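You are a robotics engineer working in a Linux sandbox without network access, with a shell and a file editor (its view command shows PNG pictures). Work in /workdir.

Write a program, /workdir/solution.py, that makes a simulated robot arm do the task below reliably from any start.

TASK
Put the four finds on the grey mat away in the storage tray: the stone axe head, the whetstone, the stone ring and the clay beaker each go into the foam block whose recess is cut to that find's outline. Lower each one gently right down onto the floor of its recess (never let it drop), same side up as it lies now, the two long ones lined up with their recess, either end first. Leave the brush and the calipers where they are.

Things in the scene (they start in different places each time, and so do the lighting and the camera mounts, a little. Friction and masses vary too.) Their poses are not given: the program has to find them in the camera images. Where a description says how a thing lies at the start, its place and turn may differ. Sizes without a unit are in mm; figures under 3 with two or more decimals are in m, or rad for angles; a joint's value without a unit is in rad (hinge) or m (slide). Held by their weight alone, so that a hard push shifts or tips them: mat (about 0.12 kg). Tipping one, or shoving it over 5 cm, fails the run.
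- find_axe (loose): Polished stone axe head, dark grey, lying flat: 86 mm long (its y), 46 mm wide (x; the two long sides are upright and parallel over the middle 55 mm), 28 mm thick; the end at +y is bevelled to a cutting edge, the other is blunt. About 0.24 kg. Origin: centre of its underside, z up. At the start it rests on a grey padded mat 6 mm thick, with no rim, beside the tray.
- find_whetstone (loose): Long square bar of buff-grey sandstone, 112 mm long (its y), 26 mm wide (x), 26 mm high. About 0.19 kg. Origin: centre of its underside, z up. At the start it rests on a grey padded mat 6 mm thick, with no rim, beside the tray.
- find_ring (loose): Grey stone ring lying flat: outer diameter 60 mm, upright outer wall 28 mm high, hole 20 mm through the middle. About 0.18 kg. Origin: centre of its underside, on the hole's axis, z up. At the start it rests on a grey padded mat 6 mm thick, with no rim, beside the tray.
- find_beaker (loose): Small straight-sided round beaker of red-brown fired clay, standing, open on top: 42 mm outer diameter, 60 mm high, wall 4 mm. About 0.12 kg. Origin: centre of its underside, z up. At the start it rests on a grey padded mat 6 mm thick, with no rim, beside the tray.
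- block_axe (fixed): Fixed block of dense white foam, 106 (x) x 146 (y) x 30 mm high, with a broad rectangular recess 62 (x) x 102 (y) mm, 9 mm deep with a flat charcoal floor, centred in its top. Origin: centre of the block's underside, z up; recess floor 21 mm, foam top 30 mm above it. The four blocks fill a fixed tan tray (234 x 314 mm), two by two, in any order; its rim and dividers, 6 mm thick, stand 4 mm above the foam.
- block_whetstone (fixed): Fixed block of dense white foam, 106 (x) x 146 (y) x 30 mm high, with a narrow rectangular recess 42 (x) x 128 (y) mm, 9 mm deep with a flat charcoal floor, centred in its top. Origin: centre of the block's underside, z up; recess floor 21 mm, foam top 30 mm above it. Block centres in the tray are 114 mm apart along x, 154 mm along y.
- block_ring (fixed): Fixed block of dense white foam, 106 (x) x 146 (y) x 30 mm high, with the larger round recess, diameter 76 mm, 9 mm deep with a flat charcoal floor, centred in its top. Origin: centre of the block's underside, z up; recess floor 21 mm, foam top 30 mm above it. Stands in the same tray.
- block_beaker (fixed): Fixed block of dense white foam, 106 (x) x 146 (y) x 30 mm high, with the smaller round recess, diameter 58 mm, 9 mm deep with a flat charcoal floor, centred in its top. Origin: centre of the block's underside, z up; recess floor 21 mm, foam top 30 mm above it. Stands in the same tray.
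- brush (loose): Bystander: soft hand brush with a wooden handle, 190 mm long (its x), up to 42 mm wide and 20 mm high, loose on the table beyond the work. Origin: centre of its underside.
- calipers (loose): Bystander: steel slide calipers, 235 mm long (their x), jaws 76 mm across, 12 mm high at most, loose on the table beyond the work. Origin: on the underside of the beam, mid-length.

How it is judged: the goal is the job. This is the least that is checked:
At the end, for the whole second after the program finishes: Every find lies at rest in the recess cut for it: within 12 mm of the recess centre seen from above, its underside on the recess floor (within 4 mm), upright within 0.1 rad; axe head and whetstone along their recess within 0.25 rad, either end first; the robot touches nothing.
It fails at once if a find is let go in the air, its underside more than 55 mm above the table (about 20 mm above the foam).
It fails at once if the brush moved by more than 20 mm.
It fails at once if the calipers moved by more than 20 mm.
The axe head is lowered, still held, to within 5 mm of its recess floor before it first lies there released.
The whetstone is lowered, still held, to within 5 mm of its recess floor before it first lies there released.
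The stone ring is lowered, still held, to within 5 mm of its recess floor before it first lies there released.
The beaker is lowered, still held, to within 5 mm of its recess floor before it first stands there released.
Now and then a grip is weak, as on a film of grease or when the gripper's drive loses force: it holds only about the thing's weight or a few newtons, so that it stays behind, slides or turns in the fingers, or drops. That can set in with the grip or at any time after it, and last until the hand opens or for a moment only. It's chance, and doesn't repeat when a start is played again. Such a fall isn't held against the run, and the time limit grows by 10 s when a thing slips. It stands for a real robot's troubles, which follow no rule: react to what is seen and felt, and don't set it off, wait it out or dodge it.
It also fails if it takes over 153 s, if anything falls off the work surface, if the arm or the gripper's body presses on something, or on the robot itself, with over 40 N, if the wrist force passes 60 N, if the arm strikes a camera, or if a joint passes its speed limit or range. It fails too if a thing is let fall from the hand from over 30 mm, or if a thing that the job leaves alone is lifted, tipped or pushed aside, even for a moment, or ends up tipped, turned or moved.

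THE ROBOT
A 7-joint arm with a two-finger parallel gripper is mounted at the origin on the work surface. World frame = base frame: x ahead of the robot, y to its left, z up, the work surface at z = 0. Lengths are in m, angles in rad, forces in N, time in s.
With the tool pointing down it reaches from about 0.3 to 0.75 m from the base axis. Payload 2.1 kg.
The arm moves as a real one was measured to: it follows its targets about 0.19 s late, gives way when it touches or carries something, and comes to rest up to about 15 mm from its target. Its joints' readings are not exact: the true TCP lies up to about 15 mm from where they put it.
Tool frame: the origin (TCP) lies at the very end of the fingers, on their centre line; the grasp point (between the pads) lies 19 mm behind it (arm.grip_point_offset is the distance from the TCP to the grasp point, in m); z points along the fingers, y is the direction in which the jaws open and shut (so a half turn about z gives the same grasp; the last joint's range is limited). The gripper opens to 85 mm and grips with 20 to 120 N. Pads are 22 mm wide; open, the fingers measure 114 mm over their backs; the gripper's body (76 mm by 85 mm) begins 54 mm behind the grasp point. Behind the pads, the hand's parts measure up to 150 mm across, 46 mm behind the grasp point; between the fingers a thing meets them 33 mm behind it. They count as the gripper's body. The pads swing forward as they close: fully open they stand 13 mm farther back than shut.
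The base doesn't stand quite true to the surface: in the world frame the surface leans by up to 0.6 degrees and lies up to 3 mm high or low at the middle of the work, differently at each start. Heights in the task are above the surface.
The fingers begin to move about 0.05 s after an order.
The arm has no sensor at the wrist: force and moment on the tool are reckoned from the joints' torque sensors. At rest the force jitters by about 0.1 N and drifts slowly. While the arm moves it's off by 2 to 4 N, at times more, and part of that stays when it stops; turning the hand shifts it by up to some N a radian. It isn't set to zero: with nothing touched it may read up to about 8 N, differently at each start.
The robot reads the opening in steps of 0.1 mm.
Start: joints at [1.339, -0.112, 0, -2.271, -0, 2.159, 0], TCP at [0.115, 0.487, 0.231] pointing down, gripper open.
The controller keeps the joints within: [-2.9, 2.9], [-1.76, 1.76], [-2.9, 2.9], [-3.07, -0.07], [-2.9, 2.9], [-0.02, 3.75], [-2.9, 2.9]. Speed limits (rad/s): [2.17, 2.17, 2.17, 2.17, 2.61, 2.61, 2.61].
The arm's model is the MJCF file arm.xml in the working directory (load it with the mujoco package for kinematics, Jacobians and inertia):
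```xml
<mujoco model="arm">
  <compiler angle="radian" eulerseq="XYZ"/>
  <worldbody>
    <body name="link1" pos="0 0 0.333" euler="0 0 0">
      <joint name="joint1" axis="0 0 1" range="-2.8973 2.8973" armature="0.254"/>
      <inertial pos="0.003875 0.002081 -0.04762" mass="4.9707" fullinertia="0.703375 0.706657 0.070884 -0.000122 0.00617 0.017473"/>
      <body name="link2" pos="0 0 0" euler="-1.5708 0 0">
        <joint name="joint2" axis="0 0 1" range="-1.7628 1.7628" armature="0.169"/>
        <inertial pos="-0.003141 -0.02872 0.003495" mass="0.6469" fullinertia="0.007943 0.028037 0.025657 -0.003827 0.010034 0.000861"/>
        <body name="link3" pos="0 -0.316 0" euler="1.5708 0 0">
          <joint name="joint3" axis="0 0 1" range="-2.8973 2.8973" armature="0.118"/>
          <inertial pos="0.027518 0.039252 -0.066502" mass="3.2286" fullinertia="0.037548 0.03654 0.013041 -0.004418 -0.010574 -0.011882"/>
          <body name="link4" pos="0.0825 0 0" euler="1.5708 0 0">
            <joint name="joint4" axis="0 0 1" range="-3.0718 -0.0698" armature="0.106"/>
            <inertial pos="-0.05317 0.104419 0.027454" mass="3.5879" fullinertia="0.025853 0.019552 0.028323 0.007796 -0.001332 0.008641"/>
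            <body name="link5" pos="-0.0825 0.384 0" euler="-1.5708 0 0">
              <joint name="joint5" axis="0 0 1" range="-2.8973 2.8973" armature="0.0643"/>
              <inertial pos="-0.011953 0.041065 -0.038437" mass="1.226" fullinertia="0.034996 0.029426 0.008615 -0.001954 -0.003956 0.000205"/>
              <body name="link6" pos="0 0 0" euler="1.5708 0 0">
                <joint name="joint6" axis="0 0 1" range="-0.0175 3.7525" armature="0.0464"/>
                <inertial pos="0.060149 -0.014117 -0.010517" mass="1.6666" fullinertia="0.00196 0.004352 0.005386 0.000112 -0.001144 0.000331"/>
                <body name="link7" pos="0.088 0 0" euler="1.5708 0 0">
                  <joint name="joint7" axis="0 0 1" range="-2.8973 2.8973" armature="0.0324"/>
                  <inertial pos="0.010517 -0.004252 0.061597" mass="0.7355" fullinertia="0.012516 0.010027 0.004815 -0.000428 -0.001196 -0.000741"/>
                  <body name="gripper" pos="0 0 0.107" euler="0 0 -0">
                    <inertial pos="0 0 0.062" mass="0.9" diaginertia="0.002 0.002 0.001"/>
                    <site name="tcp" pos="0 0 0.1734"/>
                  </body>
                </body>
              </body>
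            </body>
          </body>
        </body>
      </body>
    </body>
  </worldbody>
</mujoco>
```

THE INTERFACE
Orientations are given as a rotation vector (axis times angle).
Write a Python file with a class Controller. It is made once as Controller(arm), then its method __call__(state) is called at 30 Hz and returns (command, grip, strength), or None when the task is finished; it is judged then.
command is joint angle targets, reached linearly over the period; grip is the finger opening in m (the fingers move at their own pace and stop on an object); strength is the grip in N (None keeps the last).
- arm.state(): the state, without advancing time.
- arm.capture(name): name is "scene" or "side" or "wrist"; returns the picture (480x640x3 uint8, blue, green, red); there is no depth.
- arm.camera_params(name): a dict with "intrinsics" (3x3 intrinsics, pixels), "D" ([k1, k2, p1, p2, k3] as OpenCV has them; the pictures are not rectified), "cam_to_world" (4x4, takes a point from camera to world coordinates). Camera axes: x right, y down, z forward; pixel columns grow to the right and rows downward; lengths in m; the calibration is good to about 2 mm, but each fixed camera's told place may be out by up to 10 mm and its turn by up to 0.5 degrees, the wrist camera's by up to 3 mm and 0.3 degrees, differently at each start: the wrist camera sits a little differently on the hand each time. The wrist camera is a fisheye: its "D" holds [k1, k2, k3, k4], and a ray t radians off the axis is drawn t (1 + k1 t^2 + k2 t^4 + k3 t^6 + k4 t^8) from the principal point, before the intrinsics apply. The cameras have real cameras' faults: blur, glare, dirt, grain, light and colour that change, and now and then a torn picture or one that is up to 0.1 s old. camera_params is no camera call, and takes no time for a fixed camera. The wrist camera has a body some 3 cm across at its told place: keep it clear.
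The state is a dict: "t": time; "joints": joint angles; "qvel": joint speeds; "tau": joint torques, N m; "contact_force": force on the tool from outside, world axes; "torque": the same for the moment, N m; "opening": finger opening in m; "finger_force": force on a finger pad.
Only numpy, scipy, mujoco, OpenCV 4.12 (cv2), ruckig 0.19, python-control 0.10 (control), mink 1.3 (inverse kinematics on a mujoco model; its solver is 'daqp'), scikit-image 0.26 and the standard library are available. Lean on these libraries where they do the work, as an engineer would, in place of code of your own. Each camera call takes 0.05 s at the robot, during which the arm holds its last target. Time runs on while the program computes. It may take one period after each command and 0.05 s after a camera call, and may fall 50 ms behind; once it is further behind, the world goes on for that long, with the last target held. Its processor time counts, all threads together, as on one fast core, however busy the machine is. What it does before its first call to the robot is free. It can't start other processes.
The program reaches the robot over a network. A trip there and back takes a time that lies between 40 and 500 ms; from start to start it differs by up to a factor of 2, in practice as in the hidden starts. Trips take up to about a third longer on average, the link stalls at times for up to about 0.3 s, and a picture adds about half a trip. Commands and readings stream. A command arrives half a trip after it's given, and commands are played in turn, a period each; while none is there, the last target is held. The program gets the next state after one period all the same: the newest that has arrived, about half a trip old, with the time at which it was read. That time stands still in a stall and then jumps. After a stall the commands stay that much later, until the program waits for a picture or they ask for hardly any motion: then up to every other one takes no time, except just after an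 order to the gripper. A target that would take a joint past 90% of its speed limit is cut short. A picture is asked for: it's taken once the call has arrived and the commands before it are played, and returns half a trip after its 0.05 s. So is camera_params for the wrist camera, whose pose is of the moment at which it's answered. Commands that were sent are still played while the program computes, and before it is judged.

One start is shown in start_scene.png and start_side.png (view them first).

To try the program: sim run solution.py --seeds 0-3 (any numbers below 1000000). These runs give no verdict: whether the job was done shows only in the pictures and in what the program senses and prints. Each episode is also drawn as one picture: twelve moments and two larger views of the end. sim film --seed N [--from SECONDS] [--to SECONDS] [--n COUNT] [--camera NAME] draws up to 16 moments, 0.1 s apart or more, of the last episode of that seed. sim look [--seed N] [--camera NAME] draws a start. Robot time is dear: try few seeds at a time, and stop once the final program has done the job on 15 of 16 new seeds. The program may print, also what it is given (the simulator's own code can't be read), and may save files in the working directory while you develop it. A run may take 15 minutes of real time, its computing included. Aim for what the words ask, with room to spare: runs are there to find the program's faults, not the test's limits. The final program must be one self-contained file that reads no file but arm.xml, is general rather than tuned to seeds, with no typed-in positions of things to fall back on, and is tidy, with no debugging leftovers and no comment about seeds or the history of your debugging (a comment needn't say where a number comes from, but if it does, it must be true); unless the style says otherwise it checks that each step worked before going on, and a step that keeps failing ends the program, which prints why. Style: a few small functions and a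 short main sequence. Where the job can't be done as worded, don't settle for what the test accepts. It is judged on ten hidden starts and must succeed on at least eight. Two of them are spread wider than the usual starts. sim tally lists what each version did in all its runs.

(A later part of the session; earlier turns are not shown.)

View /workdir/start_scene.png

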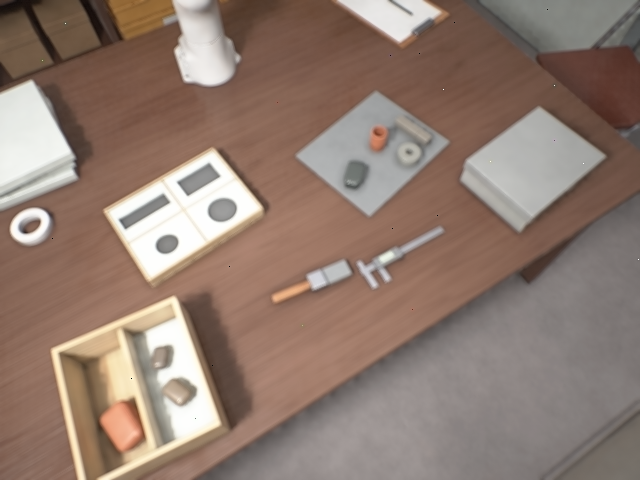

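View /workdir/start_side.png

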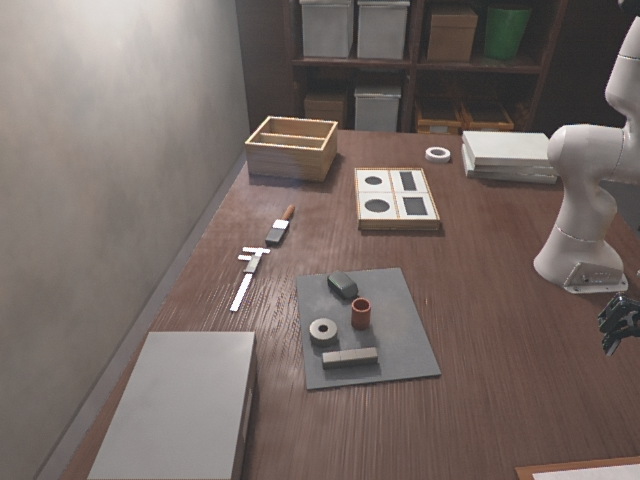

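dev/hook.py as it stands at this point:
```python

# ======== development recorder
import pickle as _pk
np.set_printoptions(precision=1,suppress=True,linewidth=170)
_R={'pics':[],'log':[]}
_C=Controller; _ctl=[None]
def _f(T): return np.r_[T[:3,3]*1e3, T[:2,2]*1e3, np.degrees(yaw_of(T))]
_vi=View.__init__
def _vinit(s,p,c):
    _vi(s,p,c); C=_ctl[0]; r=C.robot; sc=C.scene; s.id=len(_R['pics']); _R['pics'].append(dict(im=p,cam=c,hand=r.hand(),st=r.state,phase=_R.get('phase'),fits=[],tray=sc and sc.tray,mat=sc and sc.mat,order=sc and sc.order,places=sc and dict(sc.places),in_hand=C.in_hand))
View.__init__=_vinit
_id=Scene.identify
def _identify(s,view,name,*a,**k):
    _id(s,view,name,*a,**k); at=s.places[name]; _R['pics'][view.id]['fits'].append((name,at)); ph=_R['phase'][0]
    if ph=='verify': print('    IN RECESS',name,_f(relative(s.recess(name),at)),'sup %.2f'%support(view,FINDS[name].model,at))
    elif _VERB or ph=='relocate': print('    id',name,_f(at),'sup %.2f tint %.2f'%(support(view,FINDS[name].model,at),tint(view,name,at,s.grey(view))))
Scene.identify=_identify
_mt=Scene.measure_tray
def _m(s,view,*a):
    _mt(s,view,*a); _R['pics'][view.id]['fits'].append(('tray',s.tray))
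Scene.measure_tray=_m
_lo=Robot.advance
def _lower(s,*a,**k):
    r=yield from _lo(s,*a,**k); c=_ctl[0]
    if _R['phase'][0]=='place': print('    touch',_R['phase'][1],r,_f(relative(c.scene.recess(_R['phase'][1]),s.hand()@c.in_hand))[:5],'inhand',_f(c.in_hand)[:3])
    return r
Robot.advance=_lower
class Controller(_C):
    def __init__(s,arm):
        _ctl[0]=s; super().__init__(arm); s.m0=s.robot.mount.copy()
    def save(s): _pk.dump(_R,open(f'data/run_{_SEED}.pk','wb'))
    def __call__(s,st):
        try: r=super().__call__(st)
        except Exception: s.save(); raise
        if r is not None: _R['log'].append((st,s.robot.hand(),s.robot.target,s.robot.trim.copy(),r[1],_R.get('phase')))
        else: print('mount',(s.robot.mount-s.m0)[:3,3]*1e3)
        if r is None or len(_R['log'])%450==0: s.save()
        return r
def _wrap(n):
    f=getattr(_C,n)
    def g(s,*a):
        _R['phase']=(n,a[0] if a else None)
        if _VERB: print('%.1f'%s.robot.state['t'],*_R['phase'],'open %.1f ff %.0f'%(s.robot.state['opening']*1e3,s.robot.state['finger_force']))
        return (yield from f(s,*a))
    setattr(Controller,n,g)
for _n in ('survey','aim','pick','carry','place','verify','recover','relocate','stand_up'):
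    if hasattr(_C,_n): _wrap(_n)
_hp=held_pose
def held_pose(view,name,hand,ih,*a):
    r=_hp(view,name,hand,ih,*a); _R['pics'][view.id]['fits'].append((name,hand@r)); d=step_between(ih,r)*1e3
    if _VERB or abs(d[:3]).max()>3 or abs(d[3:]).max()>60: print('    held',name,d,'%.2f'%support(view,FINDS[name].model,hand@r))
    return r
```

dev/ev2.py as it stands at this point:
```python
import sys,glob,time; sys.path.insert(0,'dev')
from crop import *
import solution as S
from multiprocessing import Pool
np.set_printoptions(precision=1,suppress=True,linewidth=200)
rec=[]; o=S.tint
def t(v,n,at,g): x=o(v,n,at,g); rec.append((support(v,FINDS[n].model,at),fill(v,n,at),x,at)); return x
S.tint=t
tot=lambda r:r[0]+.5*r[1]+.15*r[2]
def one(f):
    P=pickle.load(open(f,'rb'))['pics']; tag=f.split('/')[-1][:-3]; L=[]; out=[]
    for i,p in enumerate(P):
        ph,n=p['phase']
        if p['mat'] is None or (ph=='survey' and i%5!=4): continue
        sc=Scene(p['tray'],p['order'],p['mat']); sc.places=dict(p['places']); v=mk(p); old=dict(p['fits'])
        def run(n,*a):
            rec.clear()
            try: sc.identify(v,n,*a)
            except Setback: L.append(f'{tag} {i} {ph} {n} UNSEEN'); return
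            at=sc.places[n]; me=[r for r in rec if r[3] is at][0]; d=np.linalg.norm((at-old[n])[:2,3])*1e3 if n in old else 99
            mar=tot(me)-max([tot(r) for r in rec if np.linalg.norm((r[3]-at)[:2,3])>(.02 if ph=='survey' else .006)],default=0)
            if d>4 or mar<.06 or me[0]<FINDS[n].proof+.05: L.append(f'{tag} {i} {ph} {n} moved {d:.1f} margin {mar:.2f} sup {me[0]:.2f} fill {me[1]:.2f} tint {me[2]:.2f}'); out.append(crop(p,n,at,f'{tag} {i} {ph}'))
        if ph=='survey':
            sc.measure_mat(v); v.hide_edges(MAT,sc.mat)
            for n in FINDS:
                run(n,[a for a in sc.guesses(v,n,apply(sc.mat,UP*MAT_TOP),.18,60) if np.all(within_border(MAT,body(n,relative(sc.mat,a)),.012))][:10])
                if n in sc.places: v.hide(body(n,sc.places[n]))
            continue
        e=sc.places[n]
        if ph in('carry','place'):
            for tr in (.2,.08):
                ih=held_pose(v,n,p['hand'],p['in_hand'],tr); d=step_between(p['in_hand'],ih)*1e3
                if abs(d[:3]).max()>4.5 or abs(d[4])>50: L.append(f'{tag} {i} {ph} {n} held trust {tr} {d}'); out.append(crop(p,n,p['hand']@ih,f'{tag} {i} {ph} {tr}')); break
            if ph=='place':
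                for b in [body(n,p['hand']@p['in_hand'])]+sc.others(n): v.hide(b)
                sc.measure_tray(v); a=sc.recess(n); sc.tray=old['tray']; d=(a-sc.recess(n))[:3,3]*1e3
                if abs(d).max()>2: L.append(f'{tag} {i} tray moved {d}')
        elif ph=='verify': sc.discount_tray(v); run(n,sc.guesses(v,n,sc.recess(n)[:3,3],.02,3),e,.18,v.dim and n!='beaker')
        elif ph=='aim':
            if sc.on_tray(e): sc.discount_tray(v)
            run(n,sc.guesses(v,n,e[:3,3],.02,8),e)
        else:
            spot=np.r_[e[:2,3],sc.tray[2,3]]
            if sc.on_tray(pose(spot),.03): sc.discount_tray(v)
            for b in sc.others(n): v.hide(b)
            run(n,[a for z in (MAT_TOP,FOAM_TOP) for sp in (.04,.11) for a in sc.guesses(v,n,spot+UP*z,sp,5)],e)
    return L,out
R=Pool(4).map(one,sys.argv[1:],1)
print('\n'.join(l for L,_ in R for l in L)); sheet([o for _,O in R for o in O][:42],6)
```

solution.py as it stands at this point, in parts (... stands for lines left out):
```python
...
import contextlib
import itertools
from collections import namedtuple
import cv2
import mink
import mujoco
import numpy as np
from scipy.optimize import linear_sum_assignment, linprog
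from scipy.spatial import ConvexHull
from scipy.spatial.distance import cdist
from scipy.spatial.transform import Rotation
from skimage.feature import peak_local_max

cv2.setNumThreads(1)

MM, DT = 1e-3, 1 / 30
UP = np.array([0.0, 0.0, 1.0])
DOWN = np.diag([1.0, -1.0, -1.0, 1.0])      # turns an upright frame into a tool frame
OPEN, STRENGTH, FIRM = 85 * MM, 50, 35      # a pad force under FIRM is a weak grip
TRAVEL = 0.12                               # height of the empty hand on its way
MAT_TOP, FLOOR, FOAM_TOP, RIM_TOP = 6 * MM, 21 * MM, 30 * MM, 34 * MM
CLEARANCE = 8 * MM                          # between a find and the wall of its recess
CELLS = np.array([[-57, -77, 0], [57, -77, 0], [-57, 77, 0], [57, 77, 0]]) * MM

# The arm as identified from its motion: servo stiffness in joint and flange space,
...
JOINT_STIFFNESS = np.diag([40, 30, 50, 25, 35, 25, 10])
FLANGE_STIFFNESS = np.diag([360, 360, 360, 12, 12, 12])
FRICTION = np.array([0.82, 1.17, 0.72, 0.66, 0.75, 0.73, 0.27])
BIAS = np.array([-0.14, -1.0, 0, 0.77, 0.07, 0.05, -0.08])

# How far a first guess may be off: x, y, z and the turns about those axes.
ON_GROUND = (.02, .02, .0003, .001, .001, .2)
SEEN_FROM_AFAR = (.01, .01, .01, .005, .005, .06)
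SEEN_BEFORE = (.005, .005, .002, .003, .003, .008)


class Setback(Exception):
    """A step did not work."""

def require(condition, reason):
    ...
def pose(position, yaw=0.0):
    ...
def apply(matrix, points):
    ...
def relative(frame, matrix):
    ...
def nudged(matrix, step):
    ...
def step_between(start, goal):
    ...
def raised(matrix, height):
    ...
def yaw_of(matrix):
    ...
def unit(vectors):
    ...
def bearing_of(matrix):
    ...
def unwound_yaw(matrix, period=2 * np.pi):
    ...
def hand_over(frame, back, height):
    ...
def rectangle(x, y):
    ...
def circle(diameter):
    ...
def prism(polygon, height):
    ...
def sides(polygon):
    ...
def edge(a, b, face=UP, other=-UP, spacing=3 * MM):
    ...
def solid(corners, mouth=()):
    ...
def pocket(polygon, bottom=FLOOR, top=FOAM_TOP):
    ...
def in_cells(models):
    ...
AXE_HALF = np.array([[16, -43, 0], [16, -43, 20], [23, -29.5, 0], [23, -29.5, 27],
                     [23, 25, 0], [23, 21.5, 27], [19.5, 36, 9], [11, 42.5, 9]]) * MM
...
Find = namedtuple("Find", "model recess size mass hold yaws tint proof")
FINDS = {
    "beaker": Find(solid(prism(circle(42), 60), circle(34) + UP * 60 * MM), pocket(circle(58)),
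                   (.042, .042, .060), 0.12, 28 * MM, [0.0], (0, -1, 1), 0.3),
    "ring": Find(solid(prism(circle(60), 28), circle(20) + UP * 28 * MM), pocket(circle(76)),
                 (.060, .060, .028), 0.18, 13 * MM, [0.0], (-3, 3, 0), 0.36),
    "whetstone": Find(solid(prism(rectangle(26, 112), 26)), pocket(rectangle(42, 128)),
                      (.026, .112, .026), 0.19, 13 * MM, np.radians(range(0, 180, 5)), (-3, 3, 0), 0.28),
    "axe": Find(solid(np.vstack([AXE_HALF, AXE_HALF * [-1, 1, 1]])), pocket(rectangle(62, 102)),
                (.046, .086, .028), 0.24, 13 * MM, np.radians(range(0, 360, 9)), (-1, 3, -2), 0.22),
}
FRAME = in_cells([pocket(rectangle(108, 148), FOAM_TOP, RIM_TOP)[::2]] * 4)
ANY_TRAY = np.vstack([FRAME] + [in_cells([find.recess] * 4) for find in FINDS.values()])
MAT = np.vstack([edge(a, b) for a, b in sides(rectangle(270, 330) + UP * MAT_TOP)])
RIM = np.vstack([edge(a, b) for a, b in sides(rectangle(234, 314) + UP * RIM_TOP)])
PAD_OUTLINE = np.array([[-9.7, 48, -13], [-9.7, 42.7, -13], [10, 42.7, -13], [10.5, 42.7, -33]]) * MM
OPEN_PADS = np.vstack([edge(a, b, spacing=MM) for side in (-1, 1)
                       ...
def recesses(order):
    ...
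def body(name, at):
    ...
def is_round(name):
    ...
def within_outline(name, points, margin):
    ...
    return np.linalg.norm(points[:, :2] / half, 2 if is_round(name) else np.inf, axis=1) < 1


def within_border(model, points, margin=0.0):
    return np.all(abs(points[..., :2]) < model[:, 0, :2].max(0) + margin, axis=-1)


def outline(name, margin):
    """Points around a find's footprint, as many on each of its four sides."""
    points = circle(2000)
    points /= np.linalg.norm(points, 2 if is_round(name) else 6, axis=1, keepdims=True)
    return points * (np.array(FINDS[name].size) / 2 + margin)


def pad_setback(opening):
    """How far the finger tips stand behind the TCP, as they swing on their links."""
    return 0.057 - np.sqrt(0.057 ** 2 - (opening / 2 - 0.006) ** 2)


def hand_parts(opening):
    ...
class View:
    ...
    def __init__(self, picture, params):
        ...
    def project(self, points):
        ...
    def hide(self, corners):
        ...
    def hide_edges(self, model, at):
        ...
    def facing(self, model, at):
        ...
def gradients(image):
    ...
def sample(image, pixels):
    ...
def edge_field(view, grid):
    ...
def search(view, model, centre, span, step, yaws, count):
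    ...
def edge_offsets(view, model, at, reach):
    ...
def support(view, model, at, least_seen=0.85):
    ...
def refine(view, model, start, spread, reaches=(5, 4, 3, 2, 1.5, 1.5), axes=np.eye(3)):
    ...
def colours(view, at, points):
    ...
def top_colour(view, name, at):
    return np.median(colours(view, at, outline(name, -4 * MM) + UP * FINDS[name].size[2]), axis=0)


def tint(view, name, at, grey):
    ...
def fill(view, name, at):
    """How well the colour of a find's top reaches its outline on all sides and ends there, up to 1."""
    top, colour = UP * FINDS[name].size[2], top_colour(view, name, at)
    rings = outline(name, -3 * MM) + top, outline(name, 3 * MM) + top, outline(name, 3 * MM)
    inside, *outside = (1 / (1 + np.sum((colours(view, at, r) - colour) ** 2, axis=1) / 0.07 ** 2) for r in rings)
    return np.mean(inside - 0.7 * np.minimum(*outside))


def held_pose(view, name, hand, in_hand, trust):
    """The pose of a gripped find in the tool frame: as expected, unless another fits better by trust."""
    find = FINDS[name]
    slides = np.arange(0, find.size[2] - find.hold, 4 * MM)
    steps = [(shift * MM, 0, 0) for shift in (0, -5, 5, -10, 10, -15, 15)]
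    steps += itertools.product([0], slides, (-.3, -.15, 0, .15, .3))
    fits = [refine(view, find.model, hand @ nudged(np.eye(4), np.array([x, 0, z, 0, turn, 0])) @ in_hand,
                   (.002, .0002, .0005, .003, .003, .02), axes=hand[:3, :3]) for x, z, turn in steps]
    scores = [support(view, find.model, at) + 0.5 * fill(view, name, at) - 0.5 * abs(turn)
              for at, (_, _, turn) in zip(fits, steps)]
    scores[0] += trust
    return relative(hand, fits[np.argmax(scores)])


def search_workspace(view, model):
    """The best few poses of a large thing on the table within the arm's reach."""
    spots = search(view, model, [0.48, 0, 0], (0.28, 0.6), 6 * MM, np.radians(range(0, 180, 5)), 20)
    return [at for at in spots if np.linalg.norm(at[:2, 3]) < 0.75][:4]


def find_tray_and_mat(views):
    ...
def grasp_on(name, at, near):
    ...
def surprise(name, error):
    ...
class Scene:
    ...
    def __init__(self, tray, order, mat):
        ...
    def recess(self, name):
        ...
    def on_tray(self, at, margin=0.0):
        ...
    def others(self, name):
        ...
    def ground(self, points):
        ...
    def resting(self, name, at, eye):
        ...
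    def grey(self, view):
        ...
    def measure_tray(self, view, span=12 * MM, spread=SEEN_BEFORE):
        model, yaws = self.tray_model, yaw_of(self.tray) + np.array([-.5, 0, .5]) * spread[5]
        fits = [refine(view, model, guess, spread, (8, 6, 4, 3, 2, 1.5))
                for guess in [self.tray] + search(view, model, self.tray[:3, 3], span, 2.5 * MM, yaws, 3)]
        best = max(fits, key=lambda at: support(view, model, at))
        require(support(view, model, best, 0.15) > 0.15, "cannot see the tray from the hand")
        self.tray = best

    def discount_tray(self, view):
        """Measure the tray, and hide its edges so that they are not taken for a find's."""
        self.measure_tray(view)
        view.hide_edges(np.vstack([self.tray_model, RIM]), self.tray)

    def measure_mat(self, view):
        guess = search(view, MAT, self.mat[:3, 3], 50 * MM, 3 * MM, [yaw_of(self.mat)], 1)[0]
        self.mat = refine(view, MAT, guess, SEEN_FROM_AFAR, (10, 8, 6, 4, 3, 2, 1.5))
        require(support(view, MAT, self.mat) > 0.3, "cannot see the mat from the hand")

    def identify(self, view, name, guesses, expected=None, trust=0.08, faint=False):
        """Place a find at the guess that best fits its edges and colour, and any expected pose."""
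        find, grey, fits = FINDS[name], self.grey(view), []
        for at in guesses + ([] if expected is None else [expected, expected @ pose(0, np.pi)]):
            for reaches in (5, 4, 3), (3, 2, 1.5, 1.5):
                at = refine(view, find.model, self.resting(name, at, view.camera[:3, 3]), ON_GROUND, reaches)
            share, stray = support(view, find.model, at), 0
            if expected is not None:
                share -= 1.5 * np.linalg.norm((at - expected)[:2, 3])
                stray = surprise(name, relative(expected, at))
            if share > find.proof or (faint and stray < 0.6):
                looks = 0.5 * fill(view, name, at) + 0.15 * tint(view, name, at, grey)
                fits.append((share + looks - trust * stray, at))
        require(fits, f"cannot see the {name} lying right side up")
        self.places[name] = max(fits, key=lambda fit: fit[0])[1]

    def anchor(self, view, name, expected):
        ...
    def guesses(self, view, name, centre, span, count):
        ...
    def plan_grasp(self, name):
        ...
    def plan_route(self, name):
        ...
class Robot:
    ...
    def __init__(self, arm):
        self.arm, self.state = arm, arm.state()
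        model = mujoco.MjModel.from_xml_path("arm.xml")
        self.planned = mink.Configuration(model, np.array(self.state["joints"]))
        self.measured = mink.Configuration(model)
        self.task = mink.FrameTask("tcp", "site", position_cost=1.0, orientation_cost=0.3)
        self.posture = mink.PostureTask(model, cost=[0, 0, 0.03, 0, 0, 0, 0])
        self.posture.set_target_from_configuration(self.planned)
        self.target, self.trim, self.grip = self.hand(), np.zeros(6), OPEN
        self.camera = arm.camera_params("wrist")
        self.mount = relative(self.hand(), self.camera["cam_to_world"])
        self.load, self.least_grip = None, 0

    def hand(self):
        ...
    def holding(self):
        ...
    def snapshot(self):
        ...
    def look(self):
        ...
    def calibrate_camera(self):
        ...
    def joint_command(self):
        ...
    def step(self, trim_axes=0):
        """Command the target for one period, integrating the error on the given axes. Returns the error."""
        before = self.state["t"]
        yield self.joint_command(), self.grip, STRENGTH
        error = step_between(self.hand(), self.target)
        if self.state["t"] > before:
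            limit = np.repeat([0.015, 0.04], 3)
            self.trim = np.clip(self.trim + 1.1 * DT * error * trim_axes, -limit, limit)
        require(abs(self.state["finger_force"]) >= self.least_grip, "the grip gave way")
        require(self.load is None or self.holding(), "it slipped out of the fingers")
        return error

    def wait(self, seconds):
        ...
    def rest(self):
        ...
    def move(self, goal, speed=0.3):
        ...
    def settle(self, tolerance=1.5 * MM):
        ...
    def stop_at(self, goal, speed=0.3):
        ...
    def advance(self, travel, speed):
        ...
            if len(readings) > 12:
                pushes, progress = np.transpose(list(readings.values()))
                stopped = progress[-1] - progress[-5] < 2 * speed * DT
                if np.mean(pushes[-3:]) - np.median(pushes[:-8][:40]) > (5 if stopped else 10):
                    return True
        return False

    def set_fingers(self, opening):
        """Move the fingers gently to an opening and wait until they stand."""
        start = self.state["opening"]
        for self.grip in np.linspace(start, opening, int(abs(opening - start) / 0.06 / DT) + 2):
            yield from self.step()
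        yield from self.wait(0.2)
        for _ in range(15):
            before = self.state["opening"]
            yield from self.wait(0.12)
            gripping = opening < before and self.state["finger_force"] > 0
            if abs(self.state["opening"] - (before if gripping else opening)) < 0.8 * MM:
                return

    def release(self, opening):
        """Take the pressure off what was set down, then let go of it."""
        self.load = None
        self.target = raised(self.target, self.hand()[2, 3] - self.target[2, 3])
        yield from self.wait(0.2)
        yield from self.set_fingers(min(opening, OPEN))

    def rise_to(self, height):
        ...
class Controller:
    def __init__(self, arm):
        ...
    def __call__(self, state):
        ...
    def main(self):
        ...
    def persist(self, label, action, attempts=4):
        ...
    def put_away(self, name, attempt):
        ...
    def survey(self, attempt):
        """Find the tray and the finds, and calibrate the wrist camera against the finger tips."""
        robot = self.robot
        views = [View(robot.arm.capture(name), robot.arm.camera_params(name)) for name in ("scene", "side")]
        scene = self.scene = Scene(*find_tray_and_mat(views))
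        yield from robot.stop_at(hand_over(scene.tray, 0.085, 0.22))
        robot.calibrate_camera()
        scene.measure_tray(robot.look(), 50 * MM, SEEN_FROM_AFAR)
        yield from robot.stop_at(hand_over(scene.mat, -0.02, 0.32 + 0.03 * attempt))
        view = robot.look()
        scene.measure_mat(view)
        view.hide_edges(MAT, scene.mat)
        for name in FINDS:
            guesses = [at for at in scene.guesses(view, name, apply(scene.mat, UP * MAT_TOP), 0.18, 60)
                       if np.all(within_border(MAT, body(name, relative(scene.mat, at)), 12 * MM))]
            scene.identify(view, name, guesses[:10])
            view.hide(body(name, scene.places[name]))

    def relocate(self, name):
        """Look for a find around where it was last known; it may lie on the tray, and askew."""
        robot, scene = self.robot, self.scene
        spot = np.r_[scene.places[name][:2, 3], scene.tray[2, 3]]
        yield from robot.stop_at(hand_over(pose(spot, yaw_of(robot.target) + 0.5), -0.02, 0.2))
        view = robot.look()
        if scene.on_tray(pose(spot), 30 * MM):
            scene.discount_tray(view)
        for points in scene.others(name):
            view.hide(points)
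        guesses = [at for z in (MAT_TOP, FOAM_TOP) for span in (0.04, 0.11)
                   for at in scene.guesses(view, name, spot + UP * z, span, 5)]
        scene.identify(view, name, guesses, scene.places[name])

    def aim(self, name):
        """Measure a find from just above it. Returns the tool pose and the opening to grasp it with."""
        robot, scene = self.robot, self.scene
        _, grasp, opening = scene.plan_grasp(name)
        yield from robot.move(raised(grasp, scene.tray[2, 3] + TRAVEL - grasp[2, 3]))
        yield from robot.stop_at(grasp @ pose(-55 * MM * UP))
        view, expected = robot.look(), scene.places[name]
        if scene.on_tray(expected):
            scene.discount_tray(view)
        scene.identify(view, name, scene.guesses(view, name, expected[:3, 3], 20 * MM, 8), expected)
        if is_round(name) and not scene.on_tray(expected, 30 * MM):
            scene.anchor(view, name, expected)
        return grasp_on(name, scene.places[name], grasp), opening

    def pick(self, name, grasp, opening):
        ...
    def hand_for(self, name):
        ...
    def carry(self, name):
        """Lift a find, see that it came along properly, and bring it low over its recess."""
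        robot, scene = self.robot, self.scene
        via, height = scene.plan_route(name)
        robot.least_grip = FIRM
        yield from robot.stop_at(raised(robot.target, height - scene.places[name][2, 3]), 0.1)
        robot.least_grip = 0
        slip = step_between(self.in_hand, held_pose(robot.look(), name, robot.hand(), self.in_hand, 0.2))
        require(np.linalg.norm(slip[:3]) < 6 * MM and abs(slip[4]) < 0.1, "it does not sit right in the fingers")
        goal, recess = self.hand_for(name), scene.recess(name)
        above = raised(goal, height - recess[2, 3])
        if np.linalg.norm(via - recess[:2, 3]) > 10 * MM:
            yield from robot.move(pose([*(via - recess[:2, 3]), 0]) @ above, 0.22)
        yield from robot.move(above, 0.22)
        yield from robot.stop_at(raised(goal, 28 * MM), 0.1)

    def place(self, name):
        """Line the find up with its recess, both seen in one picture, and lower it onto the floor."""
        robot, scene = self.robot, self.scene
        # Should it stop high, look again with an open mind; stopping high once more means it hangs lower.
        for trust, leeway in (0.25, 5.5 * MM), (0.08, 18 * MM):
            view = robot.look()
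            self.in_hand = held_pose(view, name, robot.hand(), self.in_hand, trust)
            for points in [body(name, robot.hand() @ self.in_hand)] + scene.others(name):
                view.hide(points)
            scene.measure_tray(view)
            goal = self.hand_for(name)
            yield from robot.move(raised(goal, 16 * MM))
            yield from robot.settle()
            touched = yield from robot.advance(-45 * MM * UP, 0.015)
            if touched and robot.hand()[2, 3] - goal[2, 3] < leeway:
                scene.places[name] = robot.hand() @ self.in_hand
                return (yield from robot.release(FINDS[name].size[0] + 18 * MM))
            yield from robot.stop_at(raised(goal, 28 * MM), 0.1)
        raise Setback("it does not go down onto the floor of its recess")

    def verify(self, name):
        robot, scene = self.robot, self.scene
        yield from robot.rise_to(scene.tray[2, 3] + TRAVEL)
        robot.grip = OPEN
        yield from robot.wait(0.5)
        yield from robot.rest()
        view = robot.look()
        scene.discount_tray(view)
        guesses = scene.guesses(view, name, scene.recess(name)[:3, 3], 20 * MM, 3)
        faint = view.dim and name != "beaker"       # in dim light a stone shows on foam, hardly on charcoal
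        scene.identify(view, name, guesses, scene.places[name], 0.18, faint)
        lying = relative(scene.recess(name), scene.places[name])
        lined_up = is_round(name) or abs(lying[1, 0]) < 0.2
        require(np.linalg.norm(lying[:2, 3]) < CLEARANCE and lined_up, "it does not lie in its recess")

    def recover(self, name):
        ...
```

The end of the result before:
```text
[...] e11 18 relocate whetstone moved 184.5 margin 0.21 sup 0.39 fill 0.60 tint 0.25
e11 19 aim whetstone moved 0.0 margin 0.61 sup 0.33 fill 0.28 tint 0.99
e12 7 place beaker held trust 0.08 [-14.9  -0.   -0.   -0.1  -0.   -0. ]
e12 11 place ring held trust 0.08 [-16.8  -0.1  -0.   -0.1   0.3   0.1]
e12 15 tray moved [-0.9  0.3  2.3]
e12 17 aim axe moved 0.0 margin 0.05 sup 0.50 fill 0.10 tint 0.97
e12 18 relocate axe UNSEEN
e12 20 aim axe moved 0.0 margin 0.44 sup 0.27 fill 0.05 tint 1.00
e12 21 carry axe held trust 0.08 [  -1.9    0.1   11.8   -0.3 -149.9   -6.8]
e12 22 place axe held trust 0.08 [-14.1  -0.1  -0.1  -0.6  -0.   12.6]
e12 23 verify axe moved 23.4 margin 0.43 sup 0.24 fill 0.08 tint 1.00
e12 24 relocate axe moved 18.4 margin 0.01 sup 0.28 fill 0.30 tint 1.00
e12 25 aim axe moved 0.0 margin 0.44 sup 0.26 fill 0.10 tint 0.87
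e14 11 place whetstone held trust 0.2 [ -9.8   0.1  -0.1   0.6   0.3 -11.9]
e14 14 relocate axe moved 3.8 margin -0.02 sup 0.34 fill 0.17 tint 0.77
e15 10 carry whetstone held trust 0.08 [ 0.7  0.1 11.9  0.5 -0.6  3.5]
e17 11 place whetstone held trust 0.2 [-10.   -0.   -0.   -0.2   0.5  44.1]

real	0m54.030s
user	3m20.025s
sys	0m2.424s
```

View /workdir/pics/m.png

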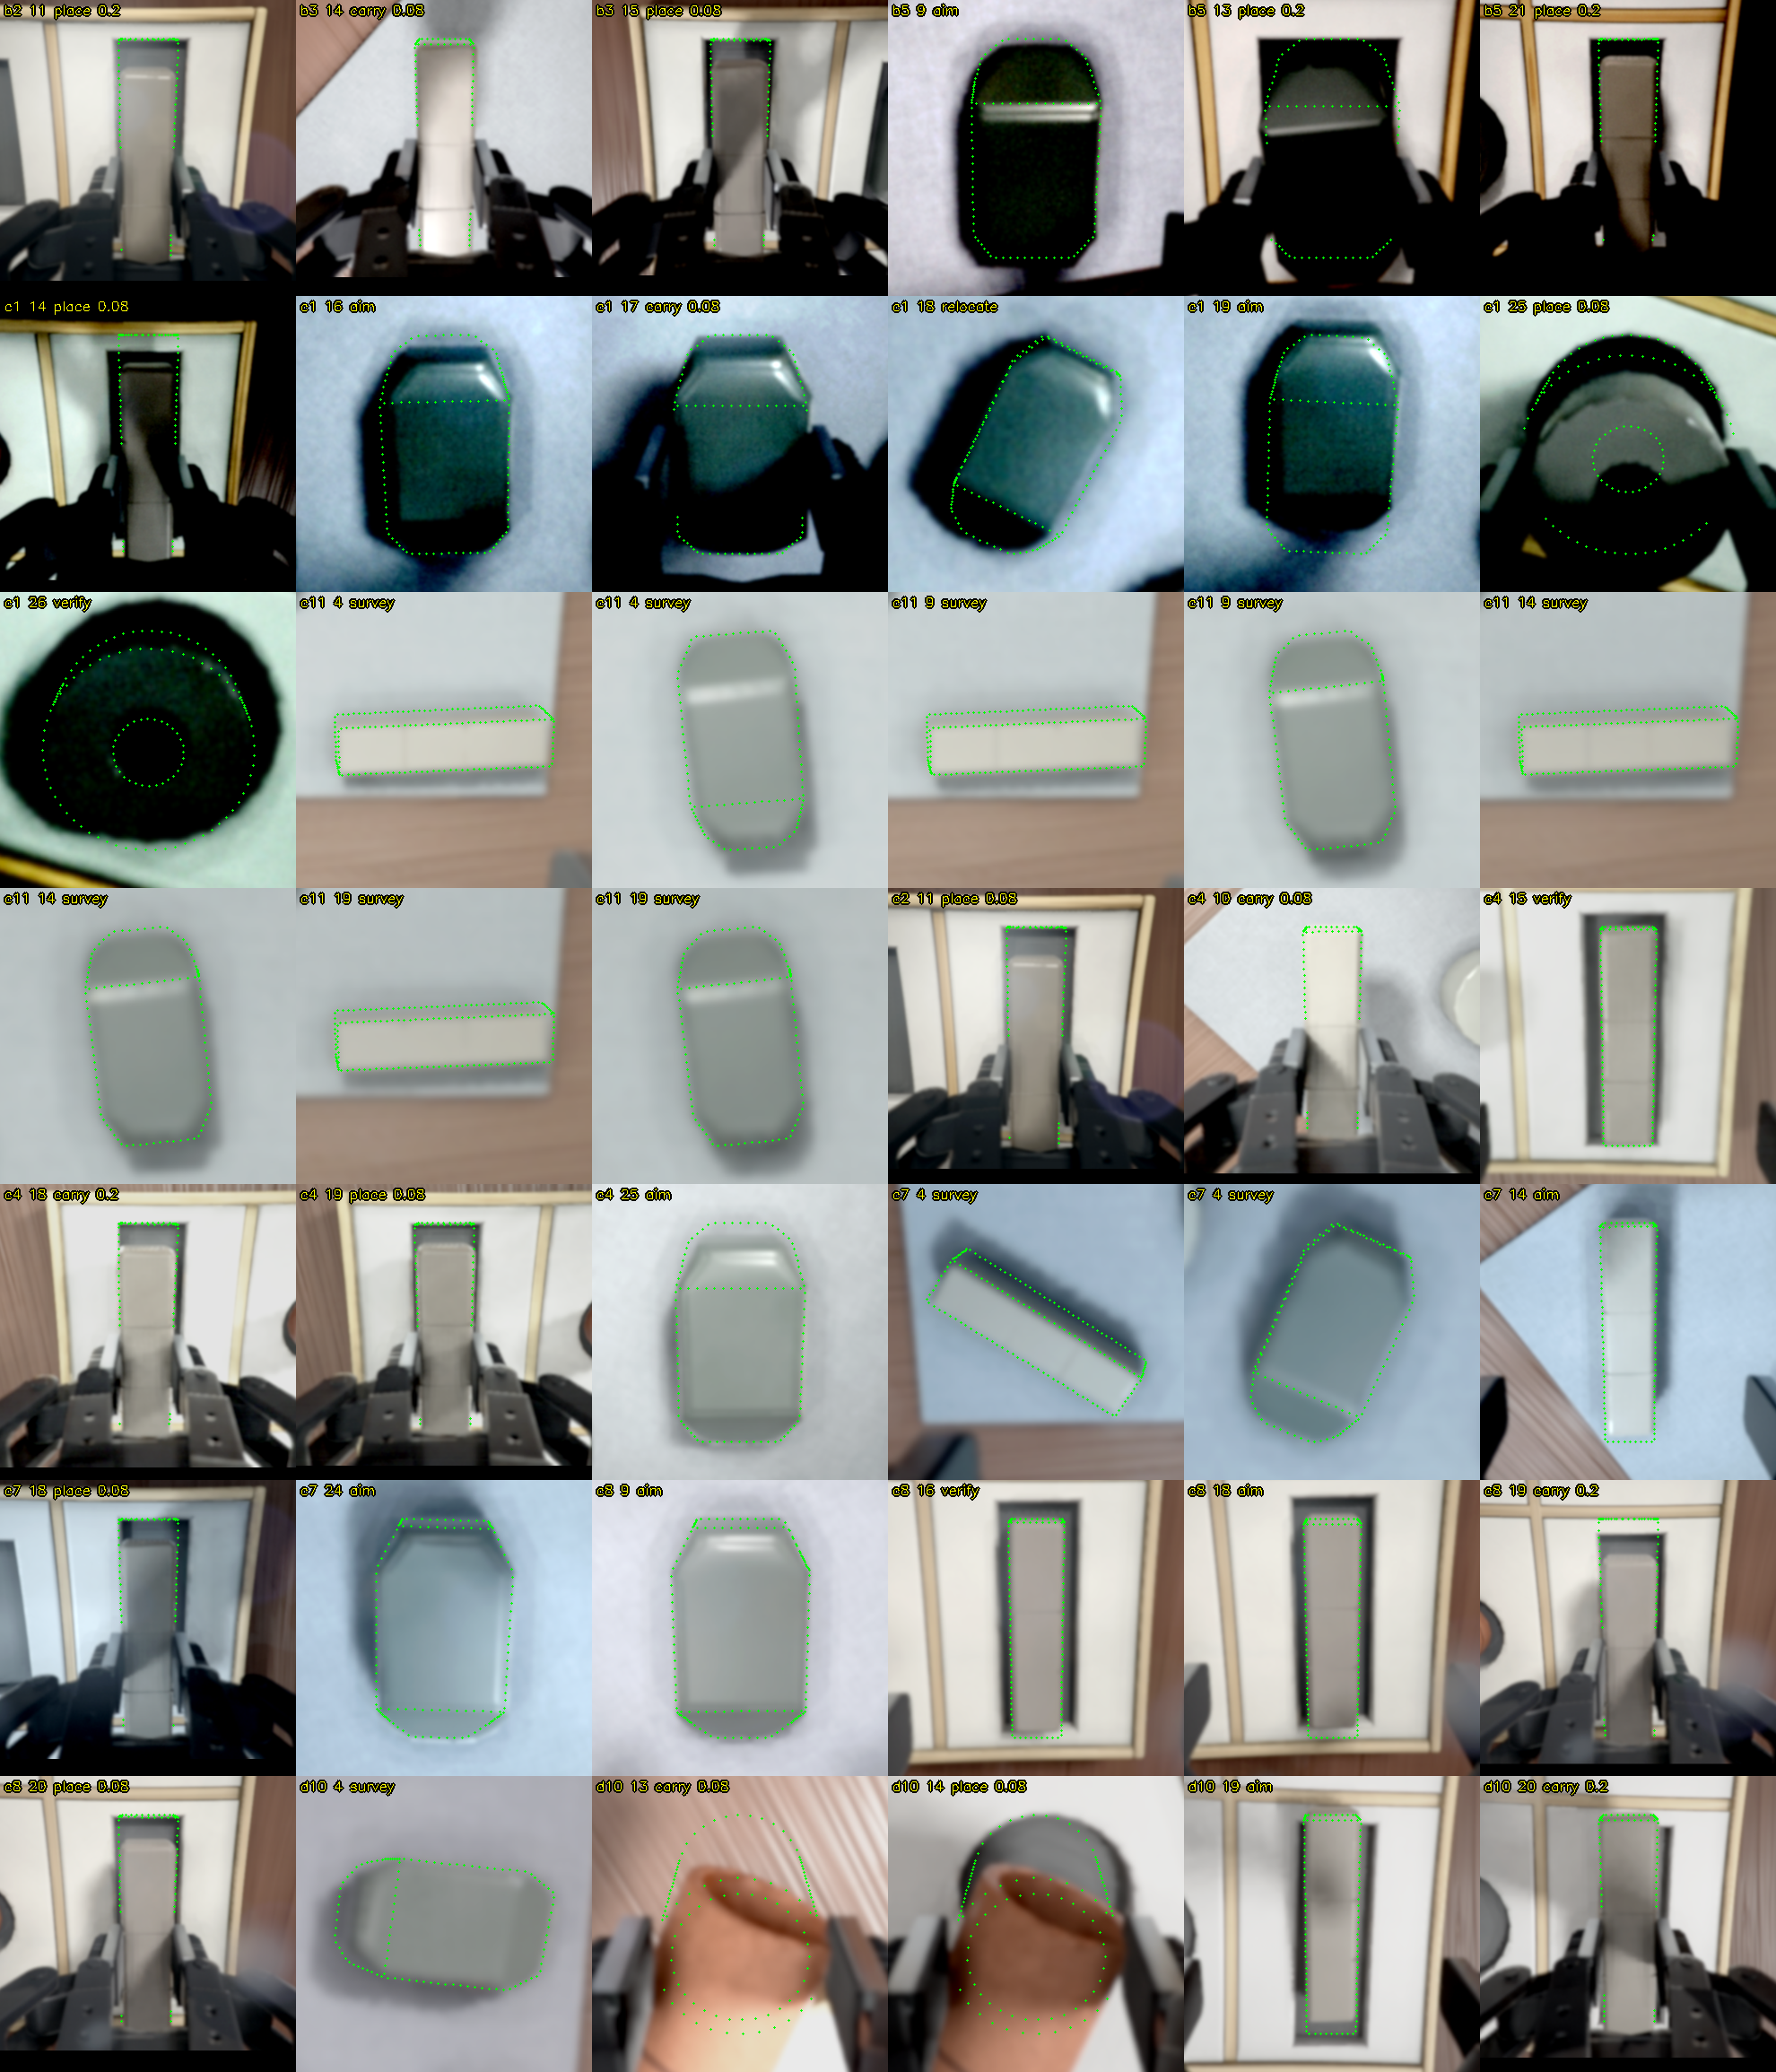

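```bash
cd /workdir; python - <<'E'
s=open('solution.py').read()
def rep(a,b):
    global s
    assert a in s,a; s=s.replace(a,b)
def cut(a,b,new):
    global s
    i=s.index(a); j=s.index(b,i) if b else len(s); s=s[:i]+new+s[j:]
cut('def held_pose','def search_workspace','')
cut('def outline(name','def pad_setback','''def top_border(name, margin):
    """Points around a find's top face, as many on each of its four sides."""
    points, ring = FINDS[name].model[:, 0], circle(2000)
    face = points[points[:, 2] > points[:, 2].max() - 0.1 * MM]
    ring /= np.linalg.norm(ring, 2 if is_round(name) else 6, axis=1, keepdims=True)
    return (face.min(0) + face.max(0)) / 2 + ring * (np.ptp(face, axis=0) / 2 + margin)


''')
rep("outline(name, -4 * MM) + UP * FINDS[name].size[2])","top_border(name, -4 * MM))")
cut("    top, colour = UP","    inside, *outside",'''    colour, beyond = top_colour(view, name, at), top_border(name, 3 * MM)
    rings = top_border(name, -3.5 * MM), beyond, beyond * [1, 1, 0]
''')
cut('    def discount_tray','    def measure_mat','''    def discount_ground(self, view, near):
        """Hide the edges of the mat and the tray, so that they are not taken for a find's."""
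        if self.on_tray(near, 15 * MM):
            self.measure_tray(view)
            view.hide_edges(np.vstack([self.tray_model, RIM]), self.tray)
        view.hide_edges(MAT, refine(view, MAT, self.mat, SEEN_BEFORE, (12, 8, 5, 3, 2)))

''')
rep("""        if scene.on_tray(pose(spot), 30 * MM):
            scene.discount_tray(view)
""","        scene.discount_ground(view, pose(spot))\n")
rep("""        if scene.on_tray(expected):
            scene.discount_tray(view)
""","        scene.discount_ground(view, expected)\n")
rep("        scene.discount_tray(view)\n","        scene.discount_ground(view, scene.tray)\n")
rep("find, grey, fits = FINDS[name], self.grey(view), []","find, grey, fits = FINDS[name], self.grey(view), [(0, expected)] if faint else []")
cut("        slip = step_between","        goal, recess =",'''        view, hand = robot.look(), robot.hand()
        held = refine(view, FINDS[name].model, hand @ self.in_hand, IN_JAWS, axes=hand[:3, :3])
        self.in_hand = relative(hand, held)
''')
rep("Lift a find, see that it came along properly, and","Lift a find, see how it sits in the fingers, and")
rep("SEEN_FROM_AFAR =","IN_JAWS = (.0015, .0002, .0005, .003, .003, .02)\nSEEN_FROM_AFAR =")
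cut("        # Should it stop high","    def verify",'''        view = robot.look()
        for points in [body(name, robot.hand() @ self.in_hand)] + scene.others(name):
            view.hide(points)
        scene.measure_tray(view)
        goal = self.hand_for(name)
        # If it stops high, feel for the floor either way along the pads; if it is no deeper there,
        # the find has slid down in the fingers and was on the floor already.
        height = 8 * MM
        for shift in np.array([0, 9, -9, 0]) * MM:
            height = yield from robot.set_down(goal @ pose([shift, 0, 0]), height + 8 * MM)
            if height < 5.5 * MM:
                break
        require(height < FINDS[name].size[2] - FINDS[name].hold, "it does not go down into its recess")
        scene.places[name] = robot.hand() @ self.in_hand
        yield from robot.release(FINDS[name].size[0] + 18 * MM)

''')
rep("    def set_fingers(",'''    def set_down(self, goal, hover):
        """Lower the load from hover above a pose until it bears. Returns how far above the pose it stopped."""
        if self.target[2, 3] < goal[2, 3] + hover:
            yield from self.rise_to(goal[2, 3] + hover)
        yield from self.move(raised(goal, hover))
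        yield from self.settle()
        require((yield from self.advance(-(hover + 30 * MM) * UP, 0.015)), "no floor was felt")
        if self.hand()[2, 3] - goal[2, 3] > 3 * MM:     # a lighter grip lets a tilted load settle flat
            for self.strength in LIGHT, STRENGTH:
                yield from self.wait(0.35)
        return self.hand()[2, 3] - goal[2, 3]

    def set_fingers(''')
rep("OPEN, STRENGTH, FIRM = 85 * MM, 50, 35      # a pad force under FIRM is a weak grip","OPEN = 85 * MM\nSTRENGTH, FIRM, LIGHT = 50, 35, 20          # a pad force under FIRM is a weak grip")
rep("self.load, self.least_grip = None, 0","self.load, self.strength, self.least_grip = None, STRENGTH, 0")
rep("self.grip, STRENGTH\n","self.grip, self.strength\n"); rep("        self.load = None\n        self.target = raised","        self.load, self.strength = None, STRENGTH\n        self.target = raised")
open('solution.py','w').write(s)
s=open('dev/hook.py').read(); s=s[:s.index('_hp=held_pose')]; open('dev/hook.py','w').write(s)
s=open('dev/ev2.py').read(); cut("            for tr in","        elif ph=='verify'","            pass\n")
rep("'verify': sc.discount_tray(v)","'verify': sc.discount_ground(v,sc.tray)");rep("if sc.on_tray(e): sc.discount_tray(v)","sc.discount_ground(v,e)");rep("if sc.on_tray(pose(spot),.03): sc.discount_tray(v)","sc.discount_ground(v,e)")
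rep("if d>4 or","if tag!='c11' and d>4 or")
open('dev/ev2.py','w').write(s)
E
OMP_NUM_THREADS=1 python dev/ev2.py data/old/[b-e]*.pk
```

View /workdir/pics/m.png

```text
multiprocessing.pool.RemoteTraceback: 
"""
Traceback (most recent call last):
  File "/workdir/dev/ev2.py", line 32, in one
    elif ph=='verify': sc.discount_ground(v,sc.tray); run(n,sc.guesses(v,n,sc.recess(n)[:3,3],.02,3),e,.18,v.dim and n!='beaker')
                                                      ~~~^^^^^^^^^^^^^^^^^^^^^^^^^^^^^^^^^^^^^^^^^^^^^^^^^^^^^^^^^^^^^^^^^^^^^^^^
  File "/workdir/dev/ev2.py", line 20, in run
    at=sc.places[n]; me=[r for r in rec if r[3] is at][0]; d=np.linalg.norm((at-old[n])[:2,3])*1e3 if n in old else 99
                        ~~~~~~~~~~~~~~~~~~~~~~~~~~~~~~^^^
IndexError: list index out of range
"""

The above exception was the direct cause of the following exception:

Traceback (most recent call last):
  File "/workdir/dev/ev2.py", line 42, in <module>
    R=Pool(4).map(one,sys.argv[1:],1)
IndexError: list index out of range
```

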